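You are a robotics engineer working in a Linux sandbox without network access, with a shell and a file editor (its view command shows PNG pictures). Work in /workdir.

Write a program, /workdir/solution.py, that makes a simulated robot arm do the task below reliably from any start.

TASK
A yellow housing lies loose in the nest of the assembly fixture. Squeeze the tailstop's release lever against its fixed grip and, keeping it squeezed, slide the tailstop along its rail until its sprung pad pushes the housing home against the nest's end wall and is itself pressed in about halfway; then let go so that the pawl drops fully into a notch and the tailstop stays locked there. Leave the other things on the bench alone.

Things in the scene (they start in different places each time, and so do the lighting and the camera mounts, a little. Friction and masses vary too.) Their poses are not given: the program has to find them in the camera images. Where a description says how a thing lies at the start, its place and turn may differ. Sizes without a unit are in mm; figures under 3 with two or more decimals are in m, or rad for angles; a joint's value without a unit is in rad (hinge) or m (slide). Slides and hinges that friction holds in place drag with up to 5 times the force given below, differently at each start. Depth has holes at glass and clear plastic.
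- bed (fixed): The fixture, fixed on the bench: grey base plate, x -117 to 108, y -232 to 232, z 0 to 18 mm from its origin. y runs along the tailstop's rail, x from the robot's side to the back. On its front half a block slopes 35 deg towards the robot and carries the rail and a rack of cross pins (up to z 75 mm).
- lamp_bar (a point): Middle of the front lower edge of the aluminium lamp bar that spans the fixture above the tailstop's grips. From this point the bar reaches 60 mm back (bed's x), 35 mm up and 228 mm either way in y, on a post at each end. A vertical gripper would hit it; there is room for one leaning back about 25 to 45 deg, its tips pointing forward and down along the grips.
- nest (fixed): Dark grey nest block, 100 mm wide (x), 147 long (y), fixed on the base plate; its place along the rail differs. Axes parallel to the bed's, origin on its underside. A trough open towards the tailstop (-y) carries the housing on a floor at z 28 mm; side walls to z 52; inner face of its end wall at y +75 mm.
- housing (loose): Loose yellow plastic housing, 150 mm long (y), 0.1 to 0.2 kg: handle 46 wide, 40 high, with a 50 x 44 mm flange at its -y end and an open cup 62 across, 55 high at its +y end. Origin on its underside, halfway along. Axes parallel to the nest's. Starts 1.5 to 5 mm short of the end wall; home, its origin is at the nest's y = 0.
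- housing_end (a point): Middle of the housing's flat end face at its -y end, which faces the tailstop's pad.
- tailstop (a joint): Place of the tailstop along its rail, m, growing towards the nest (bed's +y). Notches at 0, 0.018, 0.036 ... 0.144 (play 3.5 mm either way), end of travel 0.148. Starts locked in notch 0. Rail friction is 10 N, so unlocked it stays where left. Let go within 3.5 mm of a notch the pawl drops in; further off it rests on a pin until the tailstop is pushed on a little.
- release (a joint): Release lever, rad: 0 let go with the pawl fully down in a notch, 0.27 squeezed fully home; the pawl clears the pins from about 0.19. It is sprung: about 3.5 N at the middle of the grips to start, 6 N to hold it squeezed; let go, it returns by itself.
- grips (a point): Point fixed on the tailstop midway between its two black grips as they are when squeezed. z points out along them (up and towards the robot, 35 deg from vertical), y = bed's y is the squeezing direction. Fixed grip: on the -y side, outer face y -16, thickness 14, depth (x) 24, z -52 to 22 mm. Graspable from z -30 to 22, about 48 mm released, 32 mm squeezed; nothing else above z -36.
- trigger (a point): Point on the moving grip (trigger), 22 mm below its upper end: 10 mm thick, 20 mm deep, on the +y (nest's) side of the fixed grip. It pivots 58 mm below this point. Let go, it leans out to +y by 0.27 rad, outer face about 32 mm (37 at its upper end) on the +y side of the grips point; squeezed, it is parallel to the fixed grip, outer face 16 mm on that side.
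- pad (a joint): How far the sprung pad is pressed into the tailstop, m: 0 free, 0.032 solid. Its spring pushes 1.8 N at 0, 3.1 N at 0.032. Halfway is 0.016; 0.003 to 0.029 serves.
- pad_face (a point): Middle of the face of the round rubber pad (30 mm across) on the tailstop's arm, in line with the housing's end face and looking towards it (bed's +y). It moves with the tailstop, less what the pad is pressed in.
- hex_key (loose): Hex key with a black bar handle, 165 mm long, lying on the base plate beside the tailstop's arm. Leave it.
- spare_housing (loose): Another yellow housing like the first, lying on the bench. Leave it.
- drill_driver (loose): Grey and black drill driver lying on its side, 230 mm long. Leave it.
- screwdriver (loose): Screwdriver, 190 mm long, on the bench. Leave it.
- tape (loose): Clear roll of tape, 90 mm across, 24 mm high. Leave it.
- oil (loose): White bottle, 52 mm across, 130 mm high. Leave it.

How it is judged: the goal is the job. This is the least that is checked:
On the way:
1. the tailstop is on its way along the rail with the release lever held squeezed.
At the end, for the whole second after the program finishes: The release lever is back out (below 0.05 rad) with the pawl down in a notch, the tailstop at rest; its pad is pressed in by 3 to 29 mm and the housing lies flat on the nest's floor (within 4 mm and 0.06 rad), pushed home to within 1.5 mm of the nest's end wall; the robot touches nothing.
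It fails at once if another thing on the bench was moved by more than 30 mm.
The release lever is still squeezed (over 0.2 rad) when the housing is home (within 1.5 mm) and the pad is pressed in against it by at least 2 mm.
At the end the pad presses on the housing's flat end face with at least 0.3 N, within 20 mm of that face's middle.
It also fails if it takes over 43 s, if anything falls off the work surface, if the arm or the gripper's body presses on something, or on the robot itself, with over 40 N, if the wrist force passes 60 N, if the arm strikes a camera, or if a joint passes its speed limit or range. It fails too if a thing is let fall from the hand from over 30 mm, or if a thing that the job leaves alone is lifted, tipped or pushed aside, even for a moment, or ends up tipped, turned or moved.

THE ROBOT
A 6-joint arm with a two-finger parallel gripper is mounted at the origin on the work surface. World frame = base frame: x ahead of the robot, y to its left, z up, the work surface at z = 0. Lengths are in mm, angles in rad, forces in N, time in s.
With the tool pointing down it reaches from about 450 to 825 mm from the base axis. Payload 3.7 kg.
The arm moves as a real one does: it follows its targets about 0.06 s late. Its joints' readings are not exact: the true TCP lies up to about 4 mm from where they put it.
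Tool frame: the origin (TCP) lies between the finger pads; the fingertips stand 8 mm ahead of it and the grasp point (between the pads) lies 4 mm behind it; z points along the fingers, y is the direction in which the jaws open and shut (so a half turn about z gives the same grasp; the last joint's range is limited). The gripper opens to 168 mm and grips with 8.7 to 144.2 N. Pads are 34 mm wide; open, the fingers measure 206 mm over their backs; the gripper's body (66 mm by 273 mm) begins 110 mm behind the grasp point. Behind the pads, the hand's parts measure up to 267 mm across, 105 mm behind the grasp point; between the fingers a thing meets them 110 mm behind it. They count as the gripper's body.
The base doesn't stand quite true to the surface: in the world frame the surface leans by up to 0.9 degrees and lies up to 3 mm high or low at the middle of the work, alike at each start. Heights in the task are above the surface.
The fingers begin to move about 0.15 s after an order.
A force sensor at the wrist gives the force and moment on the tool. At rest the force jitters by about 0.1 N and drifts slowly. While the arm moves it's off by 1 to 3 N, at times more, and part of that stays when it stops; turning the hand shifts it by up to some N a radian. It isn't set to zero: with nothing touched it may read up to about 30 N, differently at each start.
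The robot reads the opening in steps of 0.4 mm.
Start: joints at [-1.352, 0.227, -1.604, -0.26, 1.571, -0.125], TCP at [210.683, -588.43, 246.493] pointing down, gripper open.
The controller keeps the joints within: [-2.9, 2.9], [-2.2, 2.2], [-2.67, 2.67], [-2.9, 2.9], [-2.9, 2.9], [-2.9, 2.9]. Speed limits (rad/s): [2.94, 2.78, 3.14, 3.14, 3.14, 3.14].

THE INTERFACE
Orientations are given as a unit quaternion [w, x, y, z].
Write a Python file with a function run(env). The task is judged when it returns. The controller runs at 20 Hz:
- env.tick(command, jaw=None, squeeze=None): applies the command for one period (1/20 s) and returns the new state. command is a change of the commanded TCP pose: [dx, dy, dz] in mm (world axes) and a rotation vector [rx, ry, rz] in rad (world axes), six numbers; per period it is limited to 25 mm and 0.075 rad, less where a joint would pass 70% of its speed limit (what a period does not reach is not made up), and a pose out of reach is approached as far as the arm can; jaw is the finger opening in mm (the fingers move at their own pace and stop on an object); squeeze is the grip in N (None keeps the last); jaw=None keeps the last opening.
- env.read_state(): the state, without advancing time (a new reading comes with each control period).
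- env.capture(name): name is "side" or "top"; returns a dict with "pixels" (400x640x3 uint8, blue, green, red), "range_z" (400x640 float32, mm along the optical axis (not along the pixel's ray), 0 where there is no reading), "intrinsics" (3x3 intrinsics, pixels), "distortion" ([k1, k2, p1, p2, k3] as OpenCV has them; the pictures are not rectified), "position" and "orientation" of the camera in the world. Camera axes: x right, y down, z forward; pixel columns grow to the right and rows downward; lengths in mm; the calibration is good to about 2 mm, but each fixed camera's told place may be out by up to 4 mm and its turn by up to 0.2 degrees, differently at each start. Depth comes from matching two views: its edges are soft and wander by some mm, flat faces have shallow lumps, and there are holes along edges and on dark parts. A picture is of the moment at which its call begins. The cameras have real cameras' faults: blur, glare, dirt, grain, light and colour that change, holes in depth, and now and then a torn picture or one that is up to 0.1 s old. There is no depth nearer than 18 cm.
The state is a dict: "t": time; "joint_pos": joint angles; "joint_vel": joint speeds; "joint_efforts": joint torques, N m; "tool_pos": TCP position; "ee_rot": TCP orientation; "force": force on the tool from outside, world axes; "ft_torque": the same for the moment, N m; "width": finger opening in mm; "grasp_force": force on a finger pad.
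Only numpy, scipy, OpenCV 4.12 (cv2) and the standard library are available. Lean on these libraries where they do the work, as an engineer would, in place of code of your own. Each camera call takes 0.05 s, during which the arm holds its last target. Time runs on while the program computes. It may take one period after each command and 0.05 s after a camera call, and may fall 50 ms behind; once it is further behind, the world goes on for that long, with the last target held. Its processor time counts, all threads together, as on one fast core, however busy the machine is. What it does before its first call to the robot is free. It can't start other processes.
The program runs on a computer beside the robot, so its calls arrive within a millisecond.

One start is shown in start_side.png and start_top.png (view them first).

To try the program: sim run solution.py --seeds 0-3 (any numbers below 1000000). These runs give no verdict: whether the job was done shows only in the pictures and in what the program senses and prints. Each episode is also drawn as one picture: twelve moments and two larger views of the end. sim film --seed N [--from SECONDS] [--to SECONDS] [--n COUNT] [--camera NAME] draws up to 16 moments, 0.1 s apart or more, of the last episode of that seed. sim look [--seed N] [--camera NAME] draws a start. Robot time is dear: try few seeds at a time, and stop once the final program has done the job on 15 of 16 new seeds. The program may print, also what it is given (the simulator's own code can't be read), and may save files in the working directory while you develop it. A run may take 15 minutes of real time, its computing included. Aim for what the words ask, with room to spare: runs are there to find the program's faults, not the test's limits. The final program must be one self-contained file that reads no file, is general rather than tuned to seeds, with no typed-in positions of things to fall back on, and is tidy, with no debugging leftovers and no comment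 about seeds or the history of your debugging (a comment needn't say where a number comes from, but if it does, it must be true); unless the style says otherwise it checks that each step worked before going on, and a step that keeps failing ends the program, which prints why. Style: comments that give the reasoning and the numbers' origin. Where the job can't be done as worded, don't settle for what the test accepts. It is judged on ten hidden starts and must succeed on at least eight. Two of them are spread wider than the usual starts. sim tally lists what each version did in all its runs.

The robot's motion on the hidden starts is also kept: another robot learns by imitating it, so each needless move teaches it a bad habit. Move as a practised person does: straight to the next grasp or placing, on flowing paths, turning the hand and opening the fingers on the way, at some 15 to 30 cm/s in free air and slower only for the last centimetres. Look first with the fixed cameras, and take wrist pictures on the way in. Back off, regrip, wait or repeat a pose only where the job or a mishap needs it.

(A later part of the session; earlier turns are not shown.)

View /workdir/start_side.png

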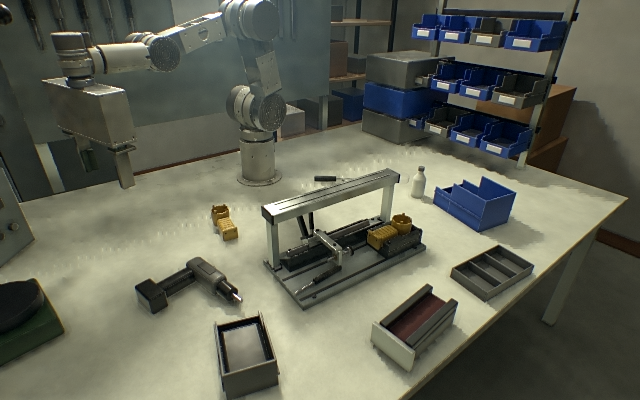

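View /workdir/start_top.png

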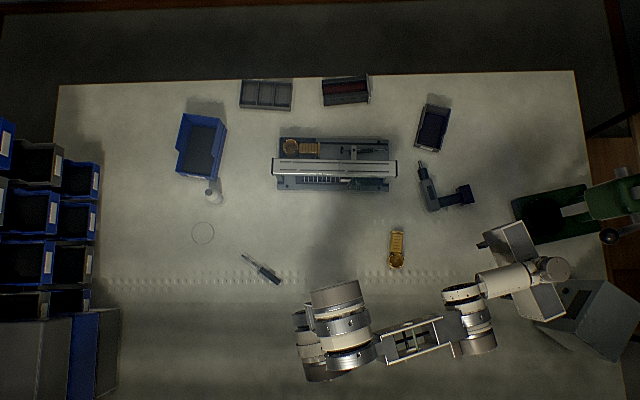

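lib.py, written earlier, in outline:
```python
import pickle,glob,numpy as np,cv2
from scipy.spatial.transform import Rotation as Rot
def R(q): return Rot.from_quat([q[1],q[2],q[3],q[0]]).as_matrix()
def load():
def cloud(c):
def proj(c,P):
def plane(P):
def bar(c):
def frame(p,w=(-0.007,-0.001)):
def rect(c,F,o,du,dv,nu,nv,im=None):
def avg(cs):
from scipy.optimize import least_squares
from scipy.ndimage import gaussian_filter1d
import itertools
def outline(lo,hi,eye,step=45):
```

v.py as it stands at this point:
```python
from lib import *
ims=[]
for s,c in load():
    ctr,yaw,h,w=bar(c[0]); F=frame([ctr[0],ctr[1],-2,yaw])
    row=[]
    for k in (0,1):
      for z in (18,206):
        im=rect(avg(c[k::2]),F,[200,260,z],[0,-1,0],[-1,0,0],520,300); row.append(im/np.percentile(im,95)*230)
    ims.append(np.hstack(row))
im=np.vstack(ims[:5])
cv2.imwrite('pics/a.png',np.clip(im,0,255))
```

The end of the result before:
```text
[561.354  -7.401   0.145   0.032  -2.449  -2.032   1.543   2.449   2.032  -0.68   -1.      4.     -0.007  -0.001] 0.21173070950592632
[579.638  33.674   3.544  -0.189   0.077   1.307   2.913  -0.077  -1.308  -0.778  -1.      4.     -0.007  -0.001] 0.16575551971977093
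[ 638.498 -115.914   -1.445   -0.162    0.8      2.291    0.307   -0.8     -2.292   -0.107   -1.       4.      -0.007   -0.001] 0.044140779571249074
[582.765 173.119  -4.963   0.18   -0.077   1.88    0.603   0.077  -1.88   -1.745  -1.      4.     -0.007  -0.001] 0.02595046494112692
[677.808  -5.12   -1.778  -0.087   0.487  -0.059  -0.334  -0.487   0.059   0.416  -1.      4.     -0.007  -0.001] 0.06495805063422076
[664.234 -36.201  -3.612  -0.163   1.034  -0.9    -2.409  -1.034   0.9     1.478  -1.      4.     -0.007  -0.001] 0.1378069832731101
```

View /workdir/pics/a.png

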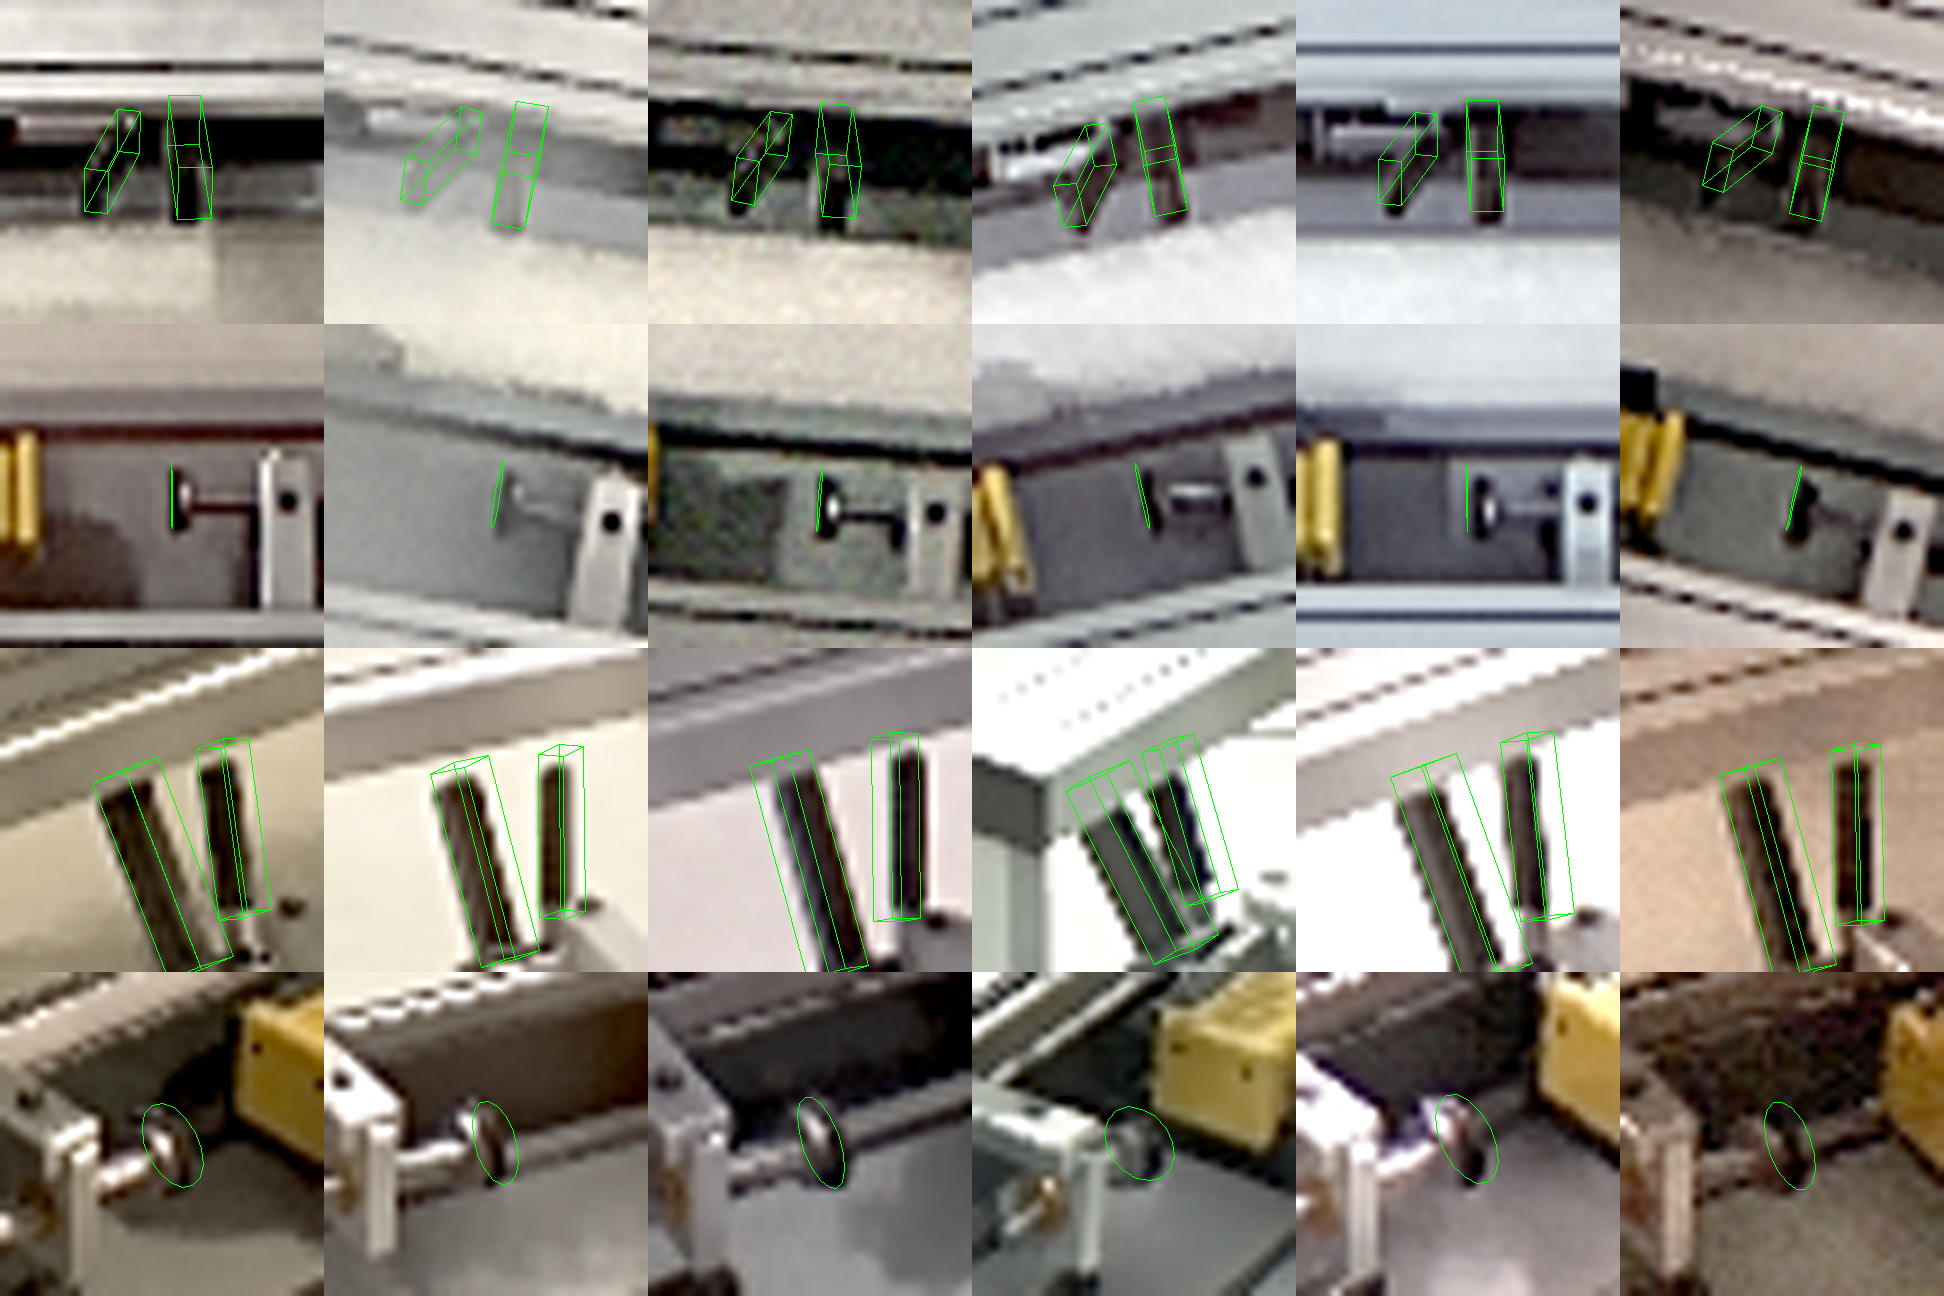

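```bash
cd /workdir; cat > v.py <<'E'
from lib import *
rows=[];acc=[0,0]
for (s,c),p in zip(load(),np.load('poses.npy')):
    row=[]
    for k in (0,1):
      cam=avg(c[k::2]);F=frame(p,p[12:]); F=(F[0],F[1]+p[4+3*k:7+3*k])
      im=rect(cam,F,[80,230,90],[0,-1/3,0],[-1/3,0,0],1000,250)
      im=im/np.percentile(im,99)*255; acc[k]=acc[k]+im/6
      row.append(im)
      P=((cloud(c[k])-F[1])@F[0]).reshape(-1,3); m=(abs(P[:,1]+80)<6)&(abs(P[:,0]-10)<25)&(P[:,2]>60)
      print(np.median(P[m,2]),end=' ')
    print();rows.append(np.hstack(row))
im=np.clip(np.vstack(rows+[np.hstack(acc)]),0,255).astype(np.uint8)
for k in (0,1):
  for y in range(-100,231,10):
    u=(230-y)*3+k*1000
    for r in range(7): cv2.line(im,(u,r*250),(u,r*250+(25 if y%50==0 else 10)),(0,255,0),1)
    if y%50==0: cv2.putText(im,str(y),(u,40),0,.5,(0,255,0))
cv2.imwrite('pics/a.png',im)
E
python3 v.py
```

View /workdir/pics/a.png

```text
90.99586154384255 89.64255288776474 
92.32350126456157 97.77058672840101 
90.15094950467004 93.02156078844513 
90.24592404361773 87.0249072201511 
91.66793814382754 99.5431898330435 
95.58205592702367 97.91957364922527
```

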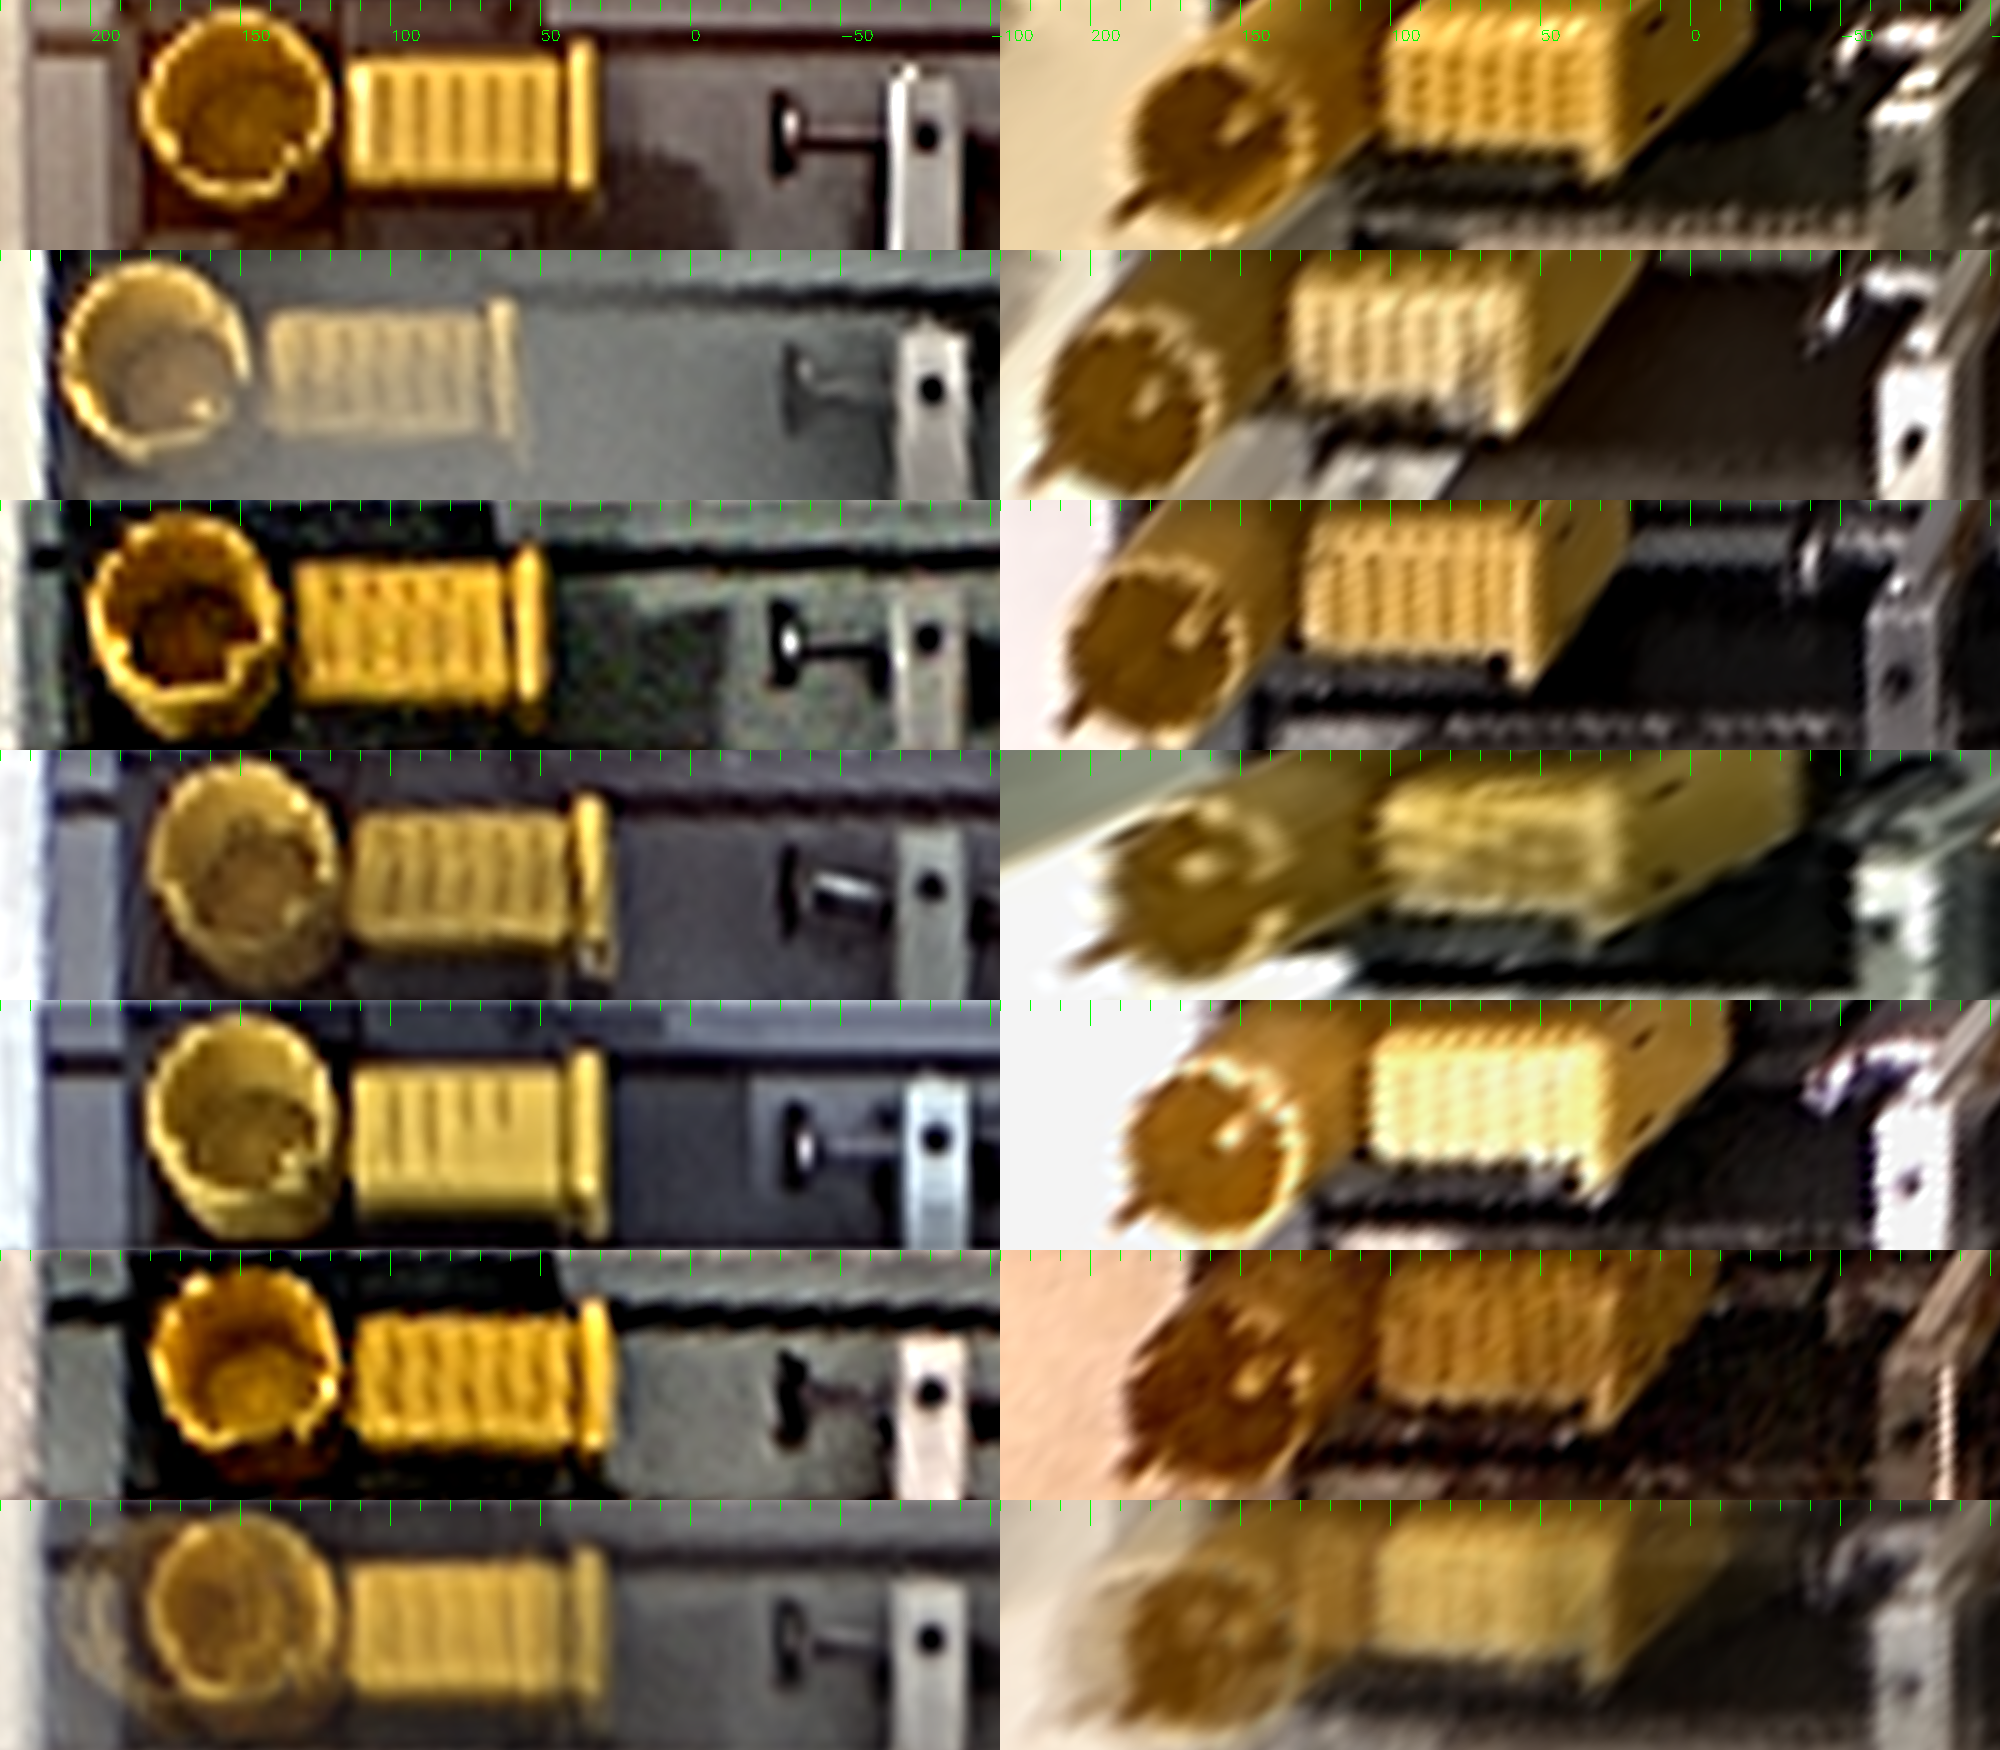

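```bash
cd /workdir; cat > solution.py <<'E'
"""Clamp the housing in its nest with the tailstop.

Plan: find the fixture with both fixed cameras, read the gap between pad and housing in the top
view, choose the notch that presses the pad in nearest to halfway, squeeze the grips, slide, check
the place in the top view, let go while feeling the lever come back, and withdraw.

Units are mm, rad, N and s. "Bed frame" is the fixture's frame as the task describes it. Numbers
marked (task) are from the task's text; those marked (measured) are dimensions of the fixture that
the text leaves out, taken from rectified camera pictures of it.
"""
import itertools

import cv2
import numpy as np
from scipy.interpolate import BPoly
from scipy.ndimage import gaussian_filter1d
from scipy.optimize import least_squares
from scipy.spatial.transform import Rotation

DT = 0.05

# ---- The fixture, in the bed frame ----
PLATE = np.array([[-117.0, -232.0, 0.0], [108.0, 232.0, 18.0]])  # base plate's corners (task)
BAR_SIZE = (456.0, 60.0)        # lamp bar's length and width (task)
BAR_X, BAR_TOP = -73.0, 209.0   # its centre line and top face (measured)
# A black screw on top of the tailstop's bright arm is the landmark for the tailstop's place.
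SCREW = np.array([36.0, -80.0, 97.0])           # with the tailstop in notch 0 (measured)
SCREW_TO_GRIPS = np.array([-150.0, -10.0, 10.0])  # (measured)
SCREW_TO_PAD = 50.5             # along y to the free pad's face (measured)
HOUSING_X = 38.0                # the trough's centre line (measured)
HOUSING_TOP = 92.0              # between handle (86) and cup (101): plate 18 + floor 28 + 40 or 55
HOUSING_SHORT = 3.25            # starts 1.5 to 5 short of home (task)
LEAN = np.radians(35.0)         # of the grips, towards the robot (task)
GRIPS_AXIS = np.array([-np.sin(LEAN), 0.0, np.cos(LEAN)])
PITCH, LAST_NOTCH = 18.0, 8     # the rack (task)
PAD_HALF, PAD_RANGE = 16.0, (3.0, 29.0)  # (task)
SQUEEZED = 32.0                 # width over the squeezed grips (task)


class Failure(Exception):
    """A step did not work; the text says why."""


def rotation(quat):
    return Rotation.from_quat(np.roll(quat, -1))


# ---------------------------------------------------------------- seeing

class Frame:
    """The bed frame's pose in the world."""

    def __init__(self, origin, yaw, slope):
        # The fixture stands on the bench, so it shares the bench's slope (dz/dx, dz/dy).
        self.rot = Rotation.from_rotvec([slope[1], -slope[0], 0]) * Rotation.from_rotvec([0, 0, yaw])
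        self.axes = self.rot.as_matrix()
        self.origin = np.asarray(origin, float)

    def to_world(self, points):
        return np.asarray(points) @ self.axes.T + self.origin

    def from_world(self, points):
        return (np.asarray(points) - self.origin) @ self.axes


class View:
    """Three pictures from one fixed camera; their median drops a torn one and calms the grain."""

    def __init__(self, env, name):
        shots = [env.capture(name) for _ in range(3)]
        self.pixels = self._median([s["pixels"] for s in shots]).astype(np.float32)
        self.depth = self._median([s["range_z"] for s in shots])
        self.matrix, self.distortion = shots[0]["intrinsics"], shots[0]["distortion"]
        self.eye, self.axes = shots[0]["position"], rotation(shots[0]["orientation"]).as_matrix()
        # The square root evens out the contrast of edges in light and in shade.
        self.grey = np.sqrt(cv2.cvtColor(self.pixels, cv2.COLOR_BGR2GRAY))

    @staticmethod
    def _median(images):
        a, b, c = images
        return np.maximum(np.minimum(a, b), np.minimum(np.maximum(a, b), c))

    def cloud(self):
        """World points of every second pixel that has depth."""
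        v, u = 2 * np.array(np.nonzero(self.depth[::2, ::2]))
        rays = cv2.undistortPoints(np.c_[u, v].astype(float), self.matrix, self.distortion)[:, 0]
        return (np.c_[rays, np.ones(len(rays))] * self.depth[v, u, None]) @ self.axes.T + self.eye

    def project(self, points):
        local = (points.reshape(-1, 3) - self.eye) @ self.axes
        pixels = cv2.projectPoints(local, np.zeros(3), np.zeros(3), self.matrix, self.distortion)[0]
        return pixels.reshape(points.shape[:-1] + (2,))

    def plan(self, image, bed, xs, ys, z):
        """The image redrawn on the bed's plane of height z: rows are xs, columns are ys."""
        x, y = np.meshgrid(xs, ys, indexing="ij")
        where = self.project(bed.to_world(np.dstack([x, y, np.full(x.shape, z)])))
        return cv2.remap(image, where.astype(np.float32), None, cv2.INTER_CUBIC)


def bench_plane(cloud):
    """(a, b, c) of z = a x + b y + c, fitted to the bench in front of the robot."""
    x, y, z = cloud.T
    points = cloud[(x > 300) & (x < 850) & (abs(y) < 450) & (abs(z) < 30)]
    if len(points) < 500:
        raise Failure("the bench does not show in the depth picture")
    design = np.c_[points[:, :2], np.ones(len(points))]
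    keep = np.ones(len(points), bool)
    for tolerance in (10, 7, 5, 5):  # ends well under the 18 mm plate, which must drop out
        plane = np.linalg.lstsq(design[keep], points[keep, 2], rcond=None)[0]
        keep = abs(design @ plane - points[:, 2]) < tolerance
    return plane


def rough_pose(cloud, plane):
    """The bed's (x, y, yaw) from the lamp bar, the only long, narrow thing at its height."""
    height = cloud[:, 2] - cloud[:, :2] @ plane[:2] - plane[2]
    points = cloud[(abs(height - BAR_TOP) < 25) & (abs(cloud[:, :2]).max(1) < 1200), :2]
    cells = ((points + 1200) // 10).astype(int)
    grid = np.zeros((240, 240), np.uint8)
    grid[cells[:, 0], cells[:, 1]] = 1
    _, labels = cv2.connectedComponents(cv2.dilate(grid, np.ones((5, 5))))  # bridges depth holes
    labels = labels[cells[:, 0], cells[:, 1]]
    for label in np.unique(labels):
        blob = points[labels == label]
        if len(blob) < 150:  # the whole bar gives about 500
            continue
        along = cv2.fitLine(blob.astype(np.float32), cv2.DIST_HUBER, 0, 0.01, 0.01)[:2, 0]
        along = along * np.sign(along[1])  # the bed's x points away from the robot
        axes = np.array([along, [along[1], -along[0]]], float)
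        low, high = np.percentile(blob @ axes.T, [1, 99], axis=0)
        if np.all(abs(high - low - BAR_SIZE) < (50, 30)):
            return (*((low + high) / 2 - (0, BAR_X)) @ axes, np.arctan2(-along[0], along[1]))
    raise Failure("the lamp bar was not found in the top view")


def plate_outline(eye):
    """Pieces (n, 2, 3) of the plate's outline as seen from eye, and their outward directions."""
    pieces, outward = [], []
    for across, side in itertools.product((0, 1), (0, 1)):
        facing = (eye[across] > PLATE[side, across]) == side
        # From a low camera the far edges are hidden behind what stands on the plate.
        if not facing and abs(eye[across] - PLATE[side, across]) > 0.5 * eye[2]:
            continue
        ends = PLATE + [[6, 6, 0], [-6, -6, 0]]  # short of the rounded corners
        ends[:, across] = PLATE[side, across]
        ends[:, 2] = PLATE[0 if facing else 1, 2]  # a face in view ends at its lower edge
        knots = np.linspace(*ends, int(np.linalg.norm(ends[1] - ends[0]) // 40) + 1)
        pieces += zip(knots[:-1], knots[1:])
        outward += [np.eye(3)[across] * (2 * side - 1)] * (len(knots) - 1)
    return np.array(pieces), np.array(outward)


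def plate_edges(view, bed, reach):
    """Look for the step from dark plate to light bench within reach pixels of each outline piece.

    Returns the pieces' middles (bed frame), the pixels where they were found and the edge normals.
    """
    pieces, outward = plate_outline(bed.from_world(view.eye))
    middles = pieces.mean(1)
    ends = view.project(bed.to_world(pieces))
    centre, span = ends.mean(1), ends[:, 1] - ends[:, 0]
    normal = span[:, ::-1] * (1, -1) / np.linalg.norm(span, axis=1, keepdims=True)
    out = view.project(bed.to_world(middles + 10 * outward)) - centre
    normal *= np.sign((out * normal).sum(1, keepdims=True))
    offsets = np.arange(-reach - 1, reach + 1.01, 0.25)
    shares = np.linspace(-0.5, 0.5, 12)
    where = (centre[:, None, None] + offsets[:, None, None] * normal[:, None, None]
             + shares[:, None] * span[:, None, None]).astype(np.float32)
    profiles = cv2.remap(view.grey, where.reshape(-1, len(shares), 2), None, cv2.INTER_LINEAR)
    slopes = gaussian_filter1d(profiles.mean(1).reshape(len(pieces), -1), 2, order=1)[:, 4:-4]
    best = slopes.argmax(1)
    good = (best > 0) & (best < slopes.shape[1] - 1) & (slopes.max(1) > 0.06)
    found = centre + offsets[4 + best, None] * normal
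    return middles[good], found[good], normal[good]


def find_bed(top, side):
    """The bed's pose: the best estimate, and as the top camera with its own error sees it.

    Each camera's told pose is out by some mm (task), so each gets a shift of its own in the fit.
    The hand aims by the pose between the two; the top view is read by the pose that fits it.
    """
    views = (top, side)
    clouds = [view.cloud() for view in views]
    planes = [bench_plane(cloud) for cloud in clouds]
    x, y, yaw = rough_pose(clouds[0], planes[0])
    plane = np.mean(planes, axis=0)
    # Depth puts the bench some mm out, and the bench lies within a few mm of 0 (task): go between.
    level = 0.5 * plane @ (x, y, 1)

    def seen_by(k, p):
        return Frame(p[:3] + p[4 + 3 * k:7 + 3 * k], p[3], plane)

    def misses(p, edges):
        return [((views[k].project(seen_by(k, p).to_world(model)) - found) * normal).sum(1)
                for k, (model, found, normal) in enumerate(edges)]

    def cost(p, edges):  # each term over its expected error: 0.4 pixel, 3 mm, 2.5 mm
        return np.r_[np.concatenate(misses(p, edges)) / 0.4, p[4:] / 3, (p[2] - level) / 2.5]

    p = np.r_[x, y, level, yaw, np.zeros(6)]
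    # The steep top view goes first: it brings the side view's edges within reach.
    for reaches in ((5,), (3, 5), (2, 2)):
        edges = [plate_edges(views[k], seen_by(k, p), reach) for k, reach in enumerate(reaches)]
        if min(len(model) for model, _, _ in edges) < 6:
            raise Failure("the base plate's edges do not show")
        p = least_squares(cost, p, args=(edges,), loss="soft_l1", x_scale="jac", ftol=1e-3).x
    fitting = [np.sum(abs(miss) < 0.7) for miss in misses(p, edges)]
    if fitting[0] < 16 or fitting[1] < 6:  # about half of the pieces in each view
        raise Failure("the base plate's outline does not fit the pictures")
    return Frame(p[:3], p[3], plane), seen_by(0, p)


def best_match(picture, template):
    """Score and column (with its fraction) of the template's best match."""
    scores = cv2.matchTemplate(picture, template.astype(np.float32), cv2.TM_CCOEFF_NORMED).max(0)
    i = int(scores.argmax())
    if i in (0, len(scores) - 1):
        return 0.0, i
    a, b, c = scores[i - 1:i + 2]
    return b, i + 0.5 * (a - c) / (a - 2 * b + c)


def find_screw(top, bed, near):
    """y of the screw on the tailstop's arm, looked for within 10 mm of near."""
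    ys = near + np.arange(-18, 19.0)
    picture = top.plan(top.grey, bed, SCREW[0] + np.arange(-15, 16.0), ys, SCREW[2])
    x, y = np.mgrid[-8:9, -8:9]
    score, column = best_match(picture, -np.exp(-(x * x + y * y) / (2 * 3.0 ** 2)))
    if score < 0.6:
        raise Failure("the tailstop's arm is not to be seen where it should be")
    return ys[8] + column


def find_housing_end(top, bed):
    """y of the housing's end face, from matching its whole yellow shape along the trough."""
    yellow = top.pixels[..., 2] - top.pixels[..., 0]
    ys = np.arange(-40, 270.0)
    picture = top.plan(yellow, bed, HOUSING_X + np.arange(-44, 45.0), ys, HOUSING_TOP)
    # The housing from above, y from its end face: widths (task), lengths (measured).
    x, y = np.mgrid[-36:37, -12:160]
    radius = np.hypot(x, y - 119)
    shape = (1.0 * ((abs(x) <= 25) & (y >= 0) & (y <= 8))
             + 1.0 * ((abs(x) <= 22) & (y > 10) & (y <= 84))
             + 0.5 * (radius <= 31) + 0.5 * (abs(radius - 28.5) <= 2.5))
    score, column = best_match(picture, cv2.GaussianBlur(shape, (0, 0), 2))
    if score < 0.6:
        raise Failure("the housing is not to be seen in the nest")
    return ys[12] + column
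E
cat > off.py <<'E'
from lib import *
import solution as S,time
np.set_printoptions(precision=2,suppress=True,linewidth=150)
class Env:
    def __init__(s,c): s.c={'top':list(c[0::2]),'side':list(c[1::2])}
    def capture(s,n): return s.c[n].pop()
bm=S.best_match
def b2(a,b):
    r=bm(a,b); print('[%.2f]'%r[0],end=' '); return r
S.best_match=b2
rows=[]
for s,c in load():
    e=Env(c); t=time.process_time()
    top,side=S.View(e,'top'),S.View(e,'side')
    bed,bt=S.find_bed(top,side)
    sc=S.find_screw(top,bt,-80); h=S.find_housing_end(top,bt)
    print(bed.origin,bed.rot.as_rotvec()*100,bt.origin-bed.origin,'screw %.1f end %.1f'%(sc,h),'t %.2f'%(time.process_time()-t))
    im=top.plan(top.pixels,bt,np.arange(80,0,-1/3),np.arange(230,-100,-1/3),92); im=np.clip(im/np.percentile(im,99)*255,0,255).astype(np.uint8)
    for y in (sc,sc+S.SCREW_TO_PAD,h,h+150): u=int((230-y)*3); cv2.line(im,(u,0),(u,240),(0,255,0))
    rows.append(im)
rows=rows[-14:]
cv2.imwrite('pics/a.png',np.vstack([np.hstack(rows[i:i+2]) for i in range(0,len(rows)-1,2)]))
E
OMP_NUM_THREADS=1 python3 off.py
```

View /workdir/pics/a.png

```text
[0.96] [0.92] [558.54 -12.21  -2.22] [-0.47  0.75  3.52] [-0.98  3.51  3.57] screw -79.7 end 30.6 t 0.12
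[0.97] [0.66] [579.33  33.74   3.15] [  0.04   0.86 -18.86] [0.09 0.79 4.43] screw -80.1 end 59.7 t 0.09
[0.97] [0.87] [ 637.97 -121.77   -1.36] [ -0.27   0.24 -16.  ] [ 1.4   8.03 -0.68] screw -78.8 end 48.8 t 0.10
[0.98] [0.85] [582.97 173.13  -3.57] [ 0.28  0.89 18.02] [-0.45  1.85 -0.58] screw -80.1 end 28.9 t 0.09
[0.98] [0.88] [677.85  -5.12  -1.87] [ 0.17  0.6  -8.87] [ 0.36 -0.3  -0.04] screw -81.2 end 30.0 t 0.10
[0.97] [0.88] [664.15 -36.28  -1.65] [ -0.08   0.65 -16.26] [ 0.13 -0.41 -2.21] screw -80.3 end 27.1 t 0.09
```

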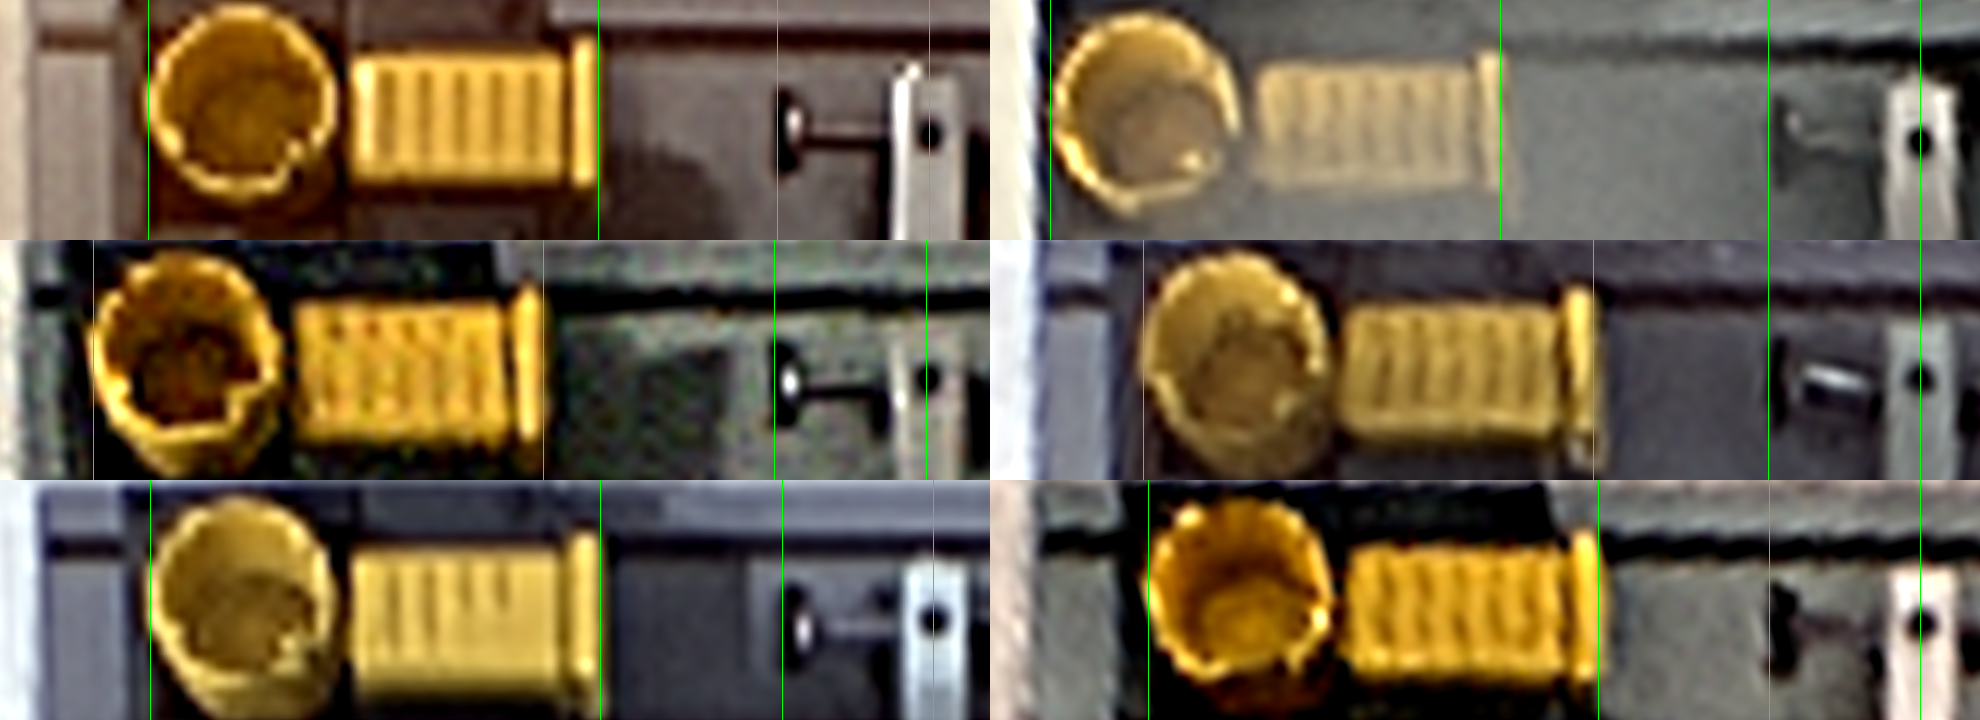

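```bash
cd /workdir; cat > off2.py <<'E'
from lib import *
import solution as S,sys
class Env:
    def __init__(s,c): s.c={'top':list(c[0::2]),'side':list(c[1::2])}
    def capture(s,n): return s.c[n].pop()
pe=S.plate_edges; log=[]
def p2(v,b,r):
    o=pe(v,b,r); log.append((v,b,o)); return o
S.plate_edges=p2
ims=[]
D=load()
for i in eval(sys.argv[1]):
    s,c=D[i]
    e=Env(c); top,side=S.View(e,'top'),S.View(e,'side'); log.clear()
    bed,bt=S.find_bed(top,side)
    o=side.project(bed.to_world(np.array([[0,0,50.]])))[0].astype(int)-[100,60]
    im=cv2.resize(side.pixels[o[1]:o[1]+130,o[0]:o[0]+200].astype(np.uint8),None,fx=5,fy=5,interpolation=cv2.INTER_CUBIC)
    L=[l for l in log if l[0] is side]
    for (v,b,(m,f,n)),col in ((L[0],(255,0,0)),(L[-1],(0,255,0))):
        for a,q in zip(f,side.project(b.to_world(m))):
            cv2.circle(im,tuple(((a-o+.5)*5).astype(int)),2,(0,0,255),-1);cv2.circle(im,tuple(((q-o+.5)*5).astype(int)),2,col,-1)
    ims.append(im)
cv2.imwrite('pics/a.png',np.vstack([np.hstack(ims[i:i+2]) for i in range(0,len(ims)-1,2)]))
E
python3 off2.py 0,2,1,5
```

View /workdir/pics/a.png

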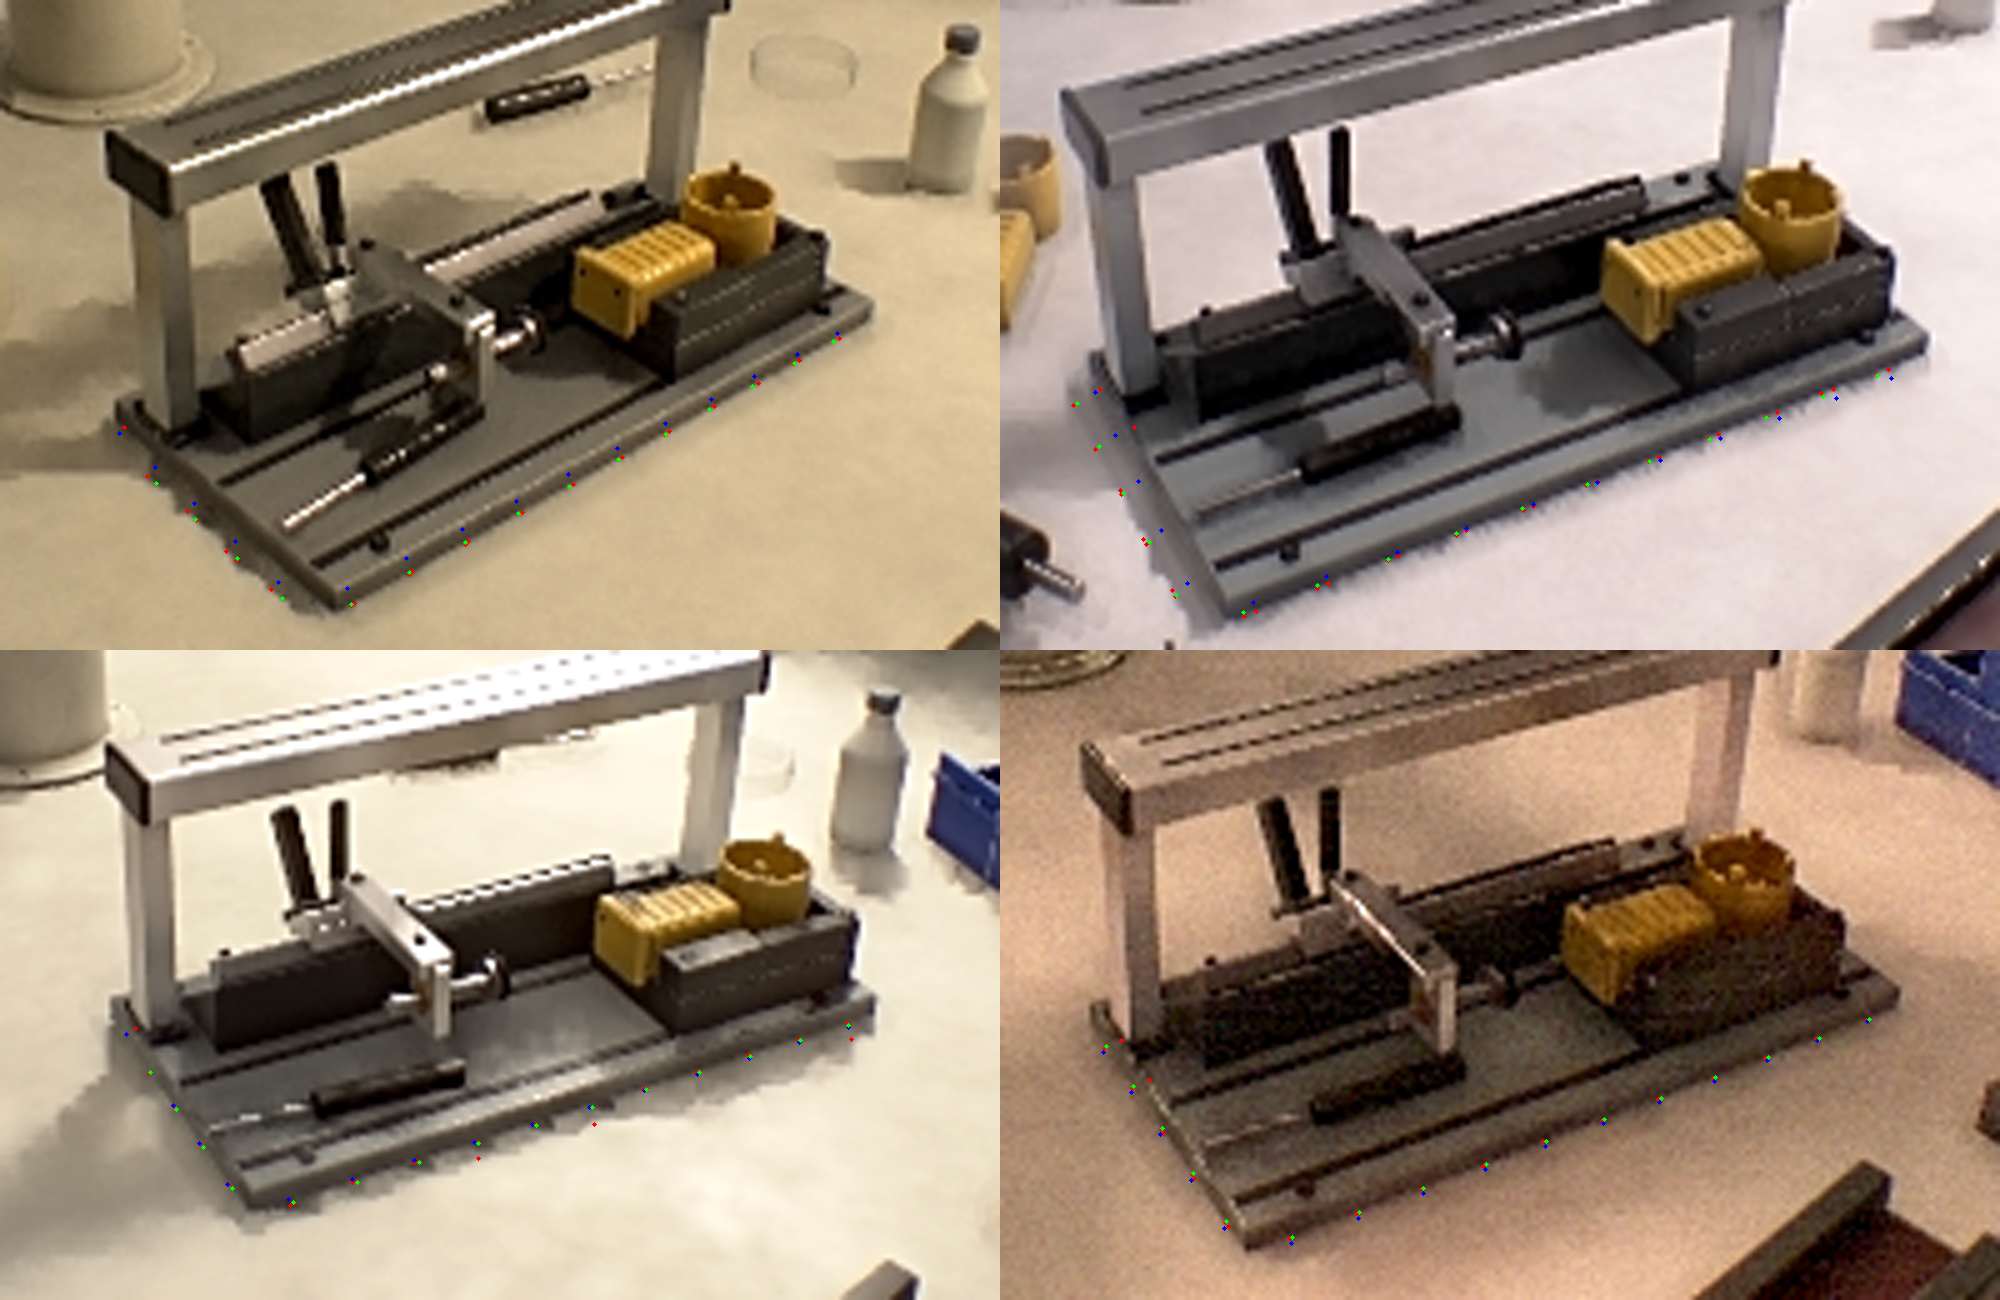

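```bash
cd /workdir; python3 - <<'E'
s=open('solution.py').read()
s=s.replace('''        # From a low camera the far edges are hidden behind what stands on the plate.
        if not facing and abs(eye[across] - PLATE[side, across]) > 0.5 * eye[2]:
            continue
''','')
a=s.index('def find_bed'); b=s.index('def find_housing_end')
s=s[:a]+'''def find_bed(top, side):
    """The bed's pose as the top camera sees it: roughly from the lamp bar, finely from the plate."""
    cloud = top.cloud()
    top_plane = bench_plane(cloud)
    pose = np.array(rough_pose(cloud, top_plane))
    plane = (top_plane + bench_plane(side.cloud())) / 2
    # Depth puts the bench some mm out, and the bench lies within a few mm of 0 (task): go between.
    level = 0.5 * plane @ (pose[0], pose[1], 1)

    def frame(pose):
        return Frame((pose[0], pose[1], level), pose[2], plane)

    def misses(pose, model, found, normal):
        return ((top.project(frame(pose).to_world(model)) - found) * normal).sum(1)

    for reach in (4, 2, 2):  # pixels of about 4 mm
        edges = plate_edges(top, frame(pose), reach)
        if len(edges[0]) < 12:
            raise Failure("the base plate's edges do not show")
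        # A robust loss, because some pieces find a shadow's edge or the lamp bar instead.
        pose = least_squares(misses, pose, args=edges, loss="cauchy", f_scale=0.4, x_scale="jac").x
    if np.sum(abs(misses(pose, *edges)) < 0.7) < 12:  # of 32 pieces
        raise Failure("the base plate's outline does not fit the top view")
    return frame(pose)


def best_match(picture, template):
    """Score and (row, column) of the template's best match; a match on the rim scores 0."""
    scores = cv2.matchTemplate(picture, template.astype(np.float32), cv2.TM_CCOEFF_NORMED)
    row, column = np.unravel_index(scores.argmax(), scores.shape)
    inside = 0 < row < scores.shape[0] - 1 and 0 < column < scores.shape[1] - 1
    return scores[row, column] * inside, (row, column)


def find_screw(top, bed, near):
    """The screw on the tailstop's arm (bed frame), looked for within 10 mm of y = near."""
    xs, ys = SCREW[0] + np.arange(-18, 18.1, 0.5), near + np.arange(-18, 18.1, 0.5)
    x, y = np.mgrid[-8:8.1:0.5, -8:8.1:0.5]  # stays on the arm, which is 22 wide
    dot = -np.exp(-(x * x + y * y) / (2 * 3.0 ** 2))
    score, (row, column) = best_match(top.plan(top.grey, bed, xs, ys, SCREW[2]), dot)
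    if score < 0.6:
        raise Failure("the tailstop's arm is not to be seen where it should be")
    return np.array([xs[row] + 8, ys[column] + 8, SCREW[2]])


def sight_grips(side, bed, grips):
    """Improve the world position of the grips point by their black V in the side view.

    Each camera's told pose is out by some mm (task), so the answer lies midway between the two.
    If the V does not show, the top view's estimate alone is still within what the fingers allow.
    """
    def box(*ranges):
        return np.array(list(itertools.product(*ranges)), float)

    # Their parts that stand clear (task); narrowed, because their corners are rounded.
    pivot = np.array([0, 11, -58])
    fixed = box((-9, 9), (-14, -4), (-36, 22))
    trigger = Rotation.from_rotvec([-0.27, 0, 0]).apply(box((-7, 7), (8, 14), (-36, 22)) - pivot)
    leaning = bed.rot * Rotation.from_rotvec([0, -LEAN, 0])
    zoom, centre = 4, side.project(grips[None])[0]
    template = np.ones((26 * zoom, 26 * zoom), np.float32)
    for part in (fixed, trigger + pivot):
        corners = (side.project(grips + leaning.apply(part)) - centre + 13) * zoom - 0.5
        cv2.fillConvexPoly(template, cv2.convexHull(np.rint(corners).astype(np.int32)), 0)
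    patch = cv2.resize(cv2.getRectSubPix(side.grey, (38, 38), tuple(centre)), None, fx=zoom, fy=zoom)
    score, (row, column) = best_match(patch, cv2.GaussianBlur(template, (0, 0), 2))
    if score < 0.6:
        return grips
    shift = (np.array([column, row]) / zoom - 6) / side.matrix[0, 0]
    return grips + 0.5 * side.axes[:, :2] @ shift * ((grips - side.eye) @ side.axes[:, 2])


'''+s[b:]
s=s.replace('''    ys = np.arange(-40, 270.0)''','''    ys = np.arange(-40, 270.0)''').replace('''    score, column = best_match(picture, cv2.GaussianBlur(shape, (0, 0), 2))
    if score < 0.6:''','''    score, (_, column) = best_match(picture, cv2.GaussianBlur(shape, (0, 0), 2))
    if score < 0.5:''')
open('solution.py','w').write(s)
s=open('off.py').read()
s=s.replace("bed,bt=S.find_bed(top,side)","bed=bt=S.find_bed(top,side)").replace("sc=S.find_screw(top,bt,-80);","scr=S.find_screw(top,bt,-80); sc=scr[1]; g=bed.to_world(scr+S.SCREW_TO_GRIPS); g2=S.sight_grips(side,bed,g);").replace("bt.origin-bed.origin","(g2-g)@bed.axes,scr")
open('off.py','w').write(s)
E
OMP_NUM_THREADS=1 python3 off.py
```

```text
[0.97] [0.87] [0.92] [559.32  -8.86  -2.25] [-0.47  0.75  3.36] [ 2.61  1.99 -1.37] [ 33.  -79.5  97. ] screw -79.5 end 31.0 t 0.09
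[0.97] [0.85] [0.66] [580.97  36.1    1.42] [  0.04   0.86 -18.86] [ 1.05 -0.98 -2.59] [ 31.5 -81.5  97. ] screw -81.5 end 59.0 t 0.07
[0.97] [0.87] [0.87] [ 639.1  -113.47   -0.87] [ -0.27   0.24 -16.2 ] [ 2.23  0.12 -3.26] [ 32. -79.  97.] screw -79.0 end 49.0 t 0.07
[0.98] [0.73] [0.85] [581.89 174.7   -1.39] [ 0.28  0.89 18.25] [ 3.84 -2.17 -7.54] [ 31.5 -80.   97. ] screw -80.0 end 29.0 t 0.06
[0.98] [0.90] [0.88] [678.28  -5.97  -2.16] [ 0.17  0.6  -8.96] [ 1.5   0.3  -2.04] [ 31.5 -80.5  97. ] screw -80.5 end 31.0 t 0.06
[0.98] [0.89] [0.88] [662.2  -36.7   -0.56] [ -0.08   0.65 -16.61] [ 2.59  1.33 -3.13] [ 31.5 -80.   97. ] screw -80.0 end 27.0 t 0.07
```

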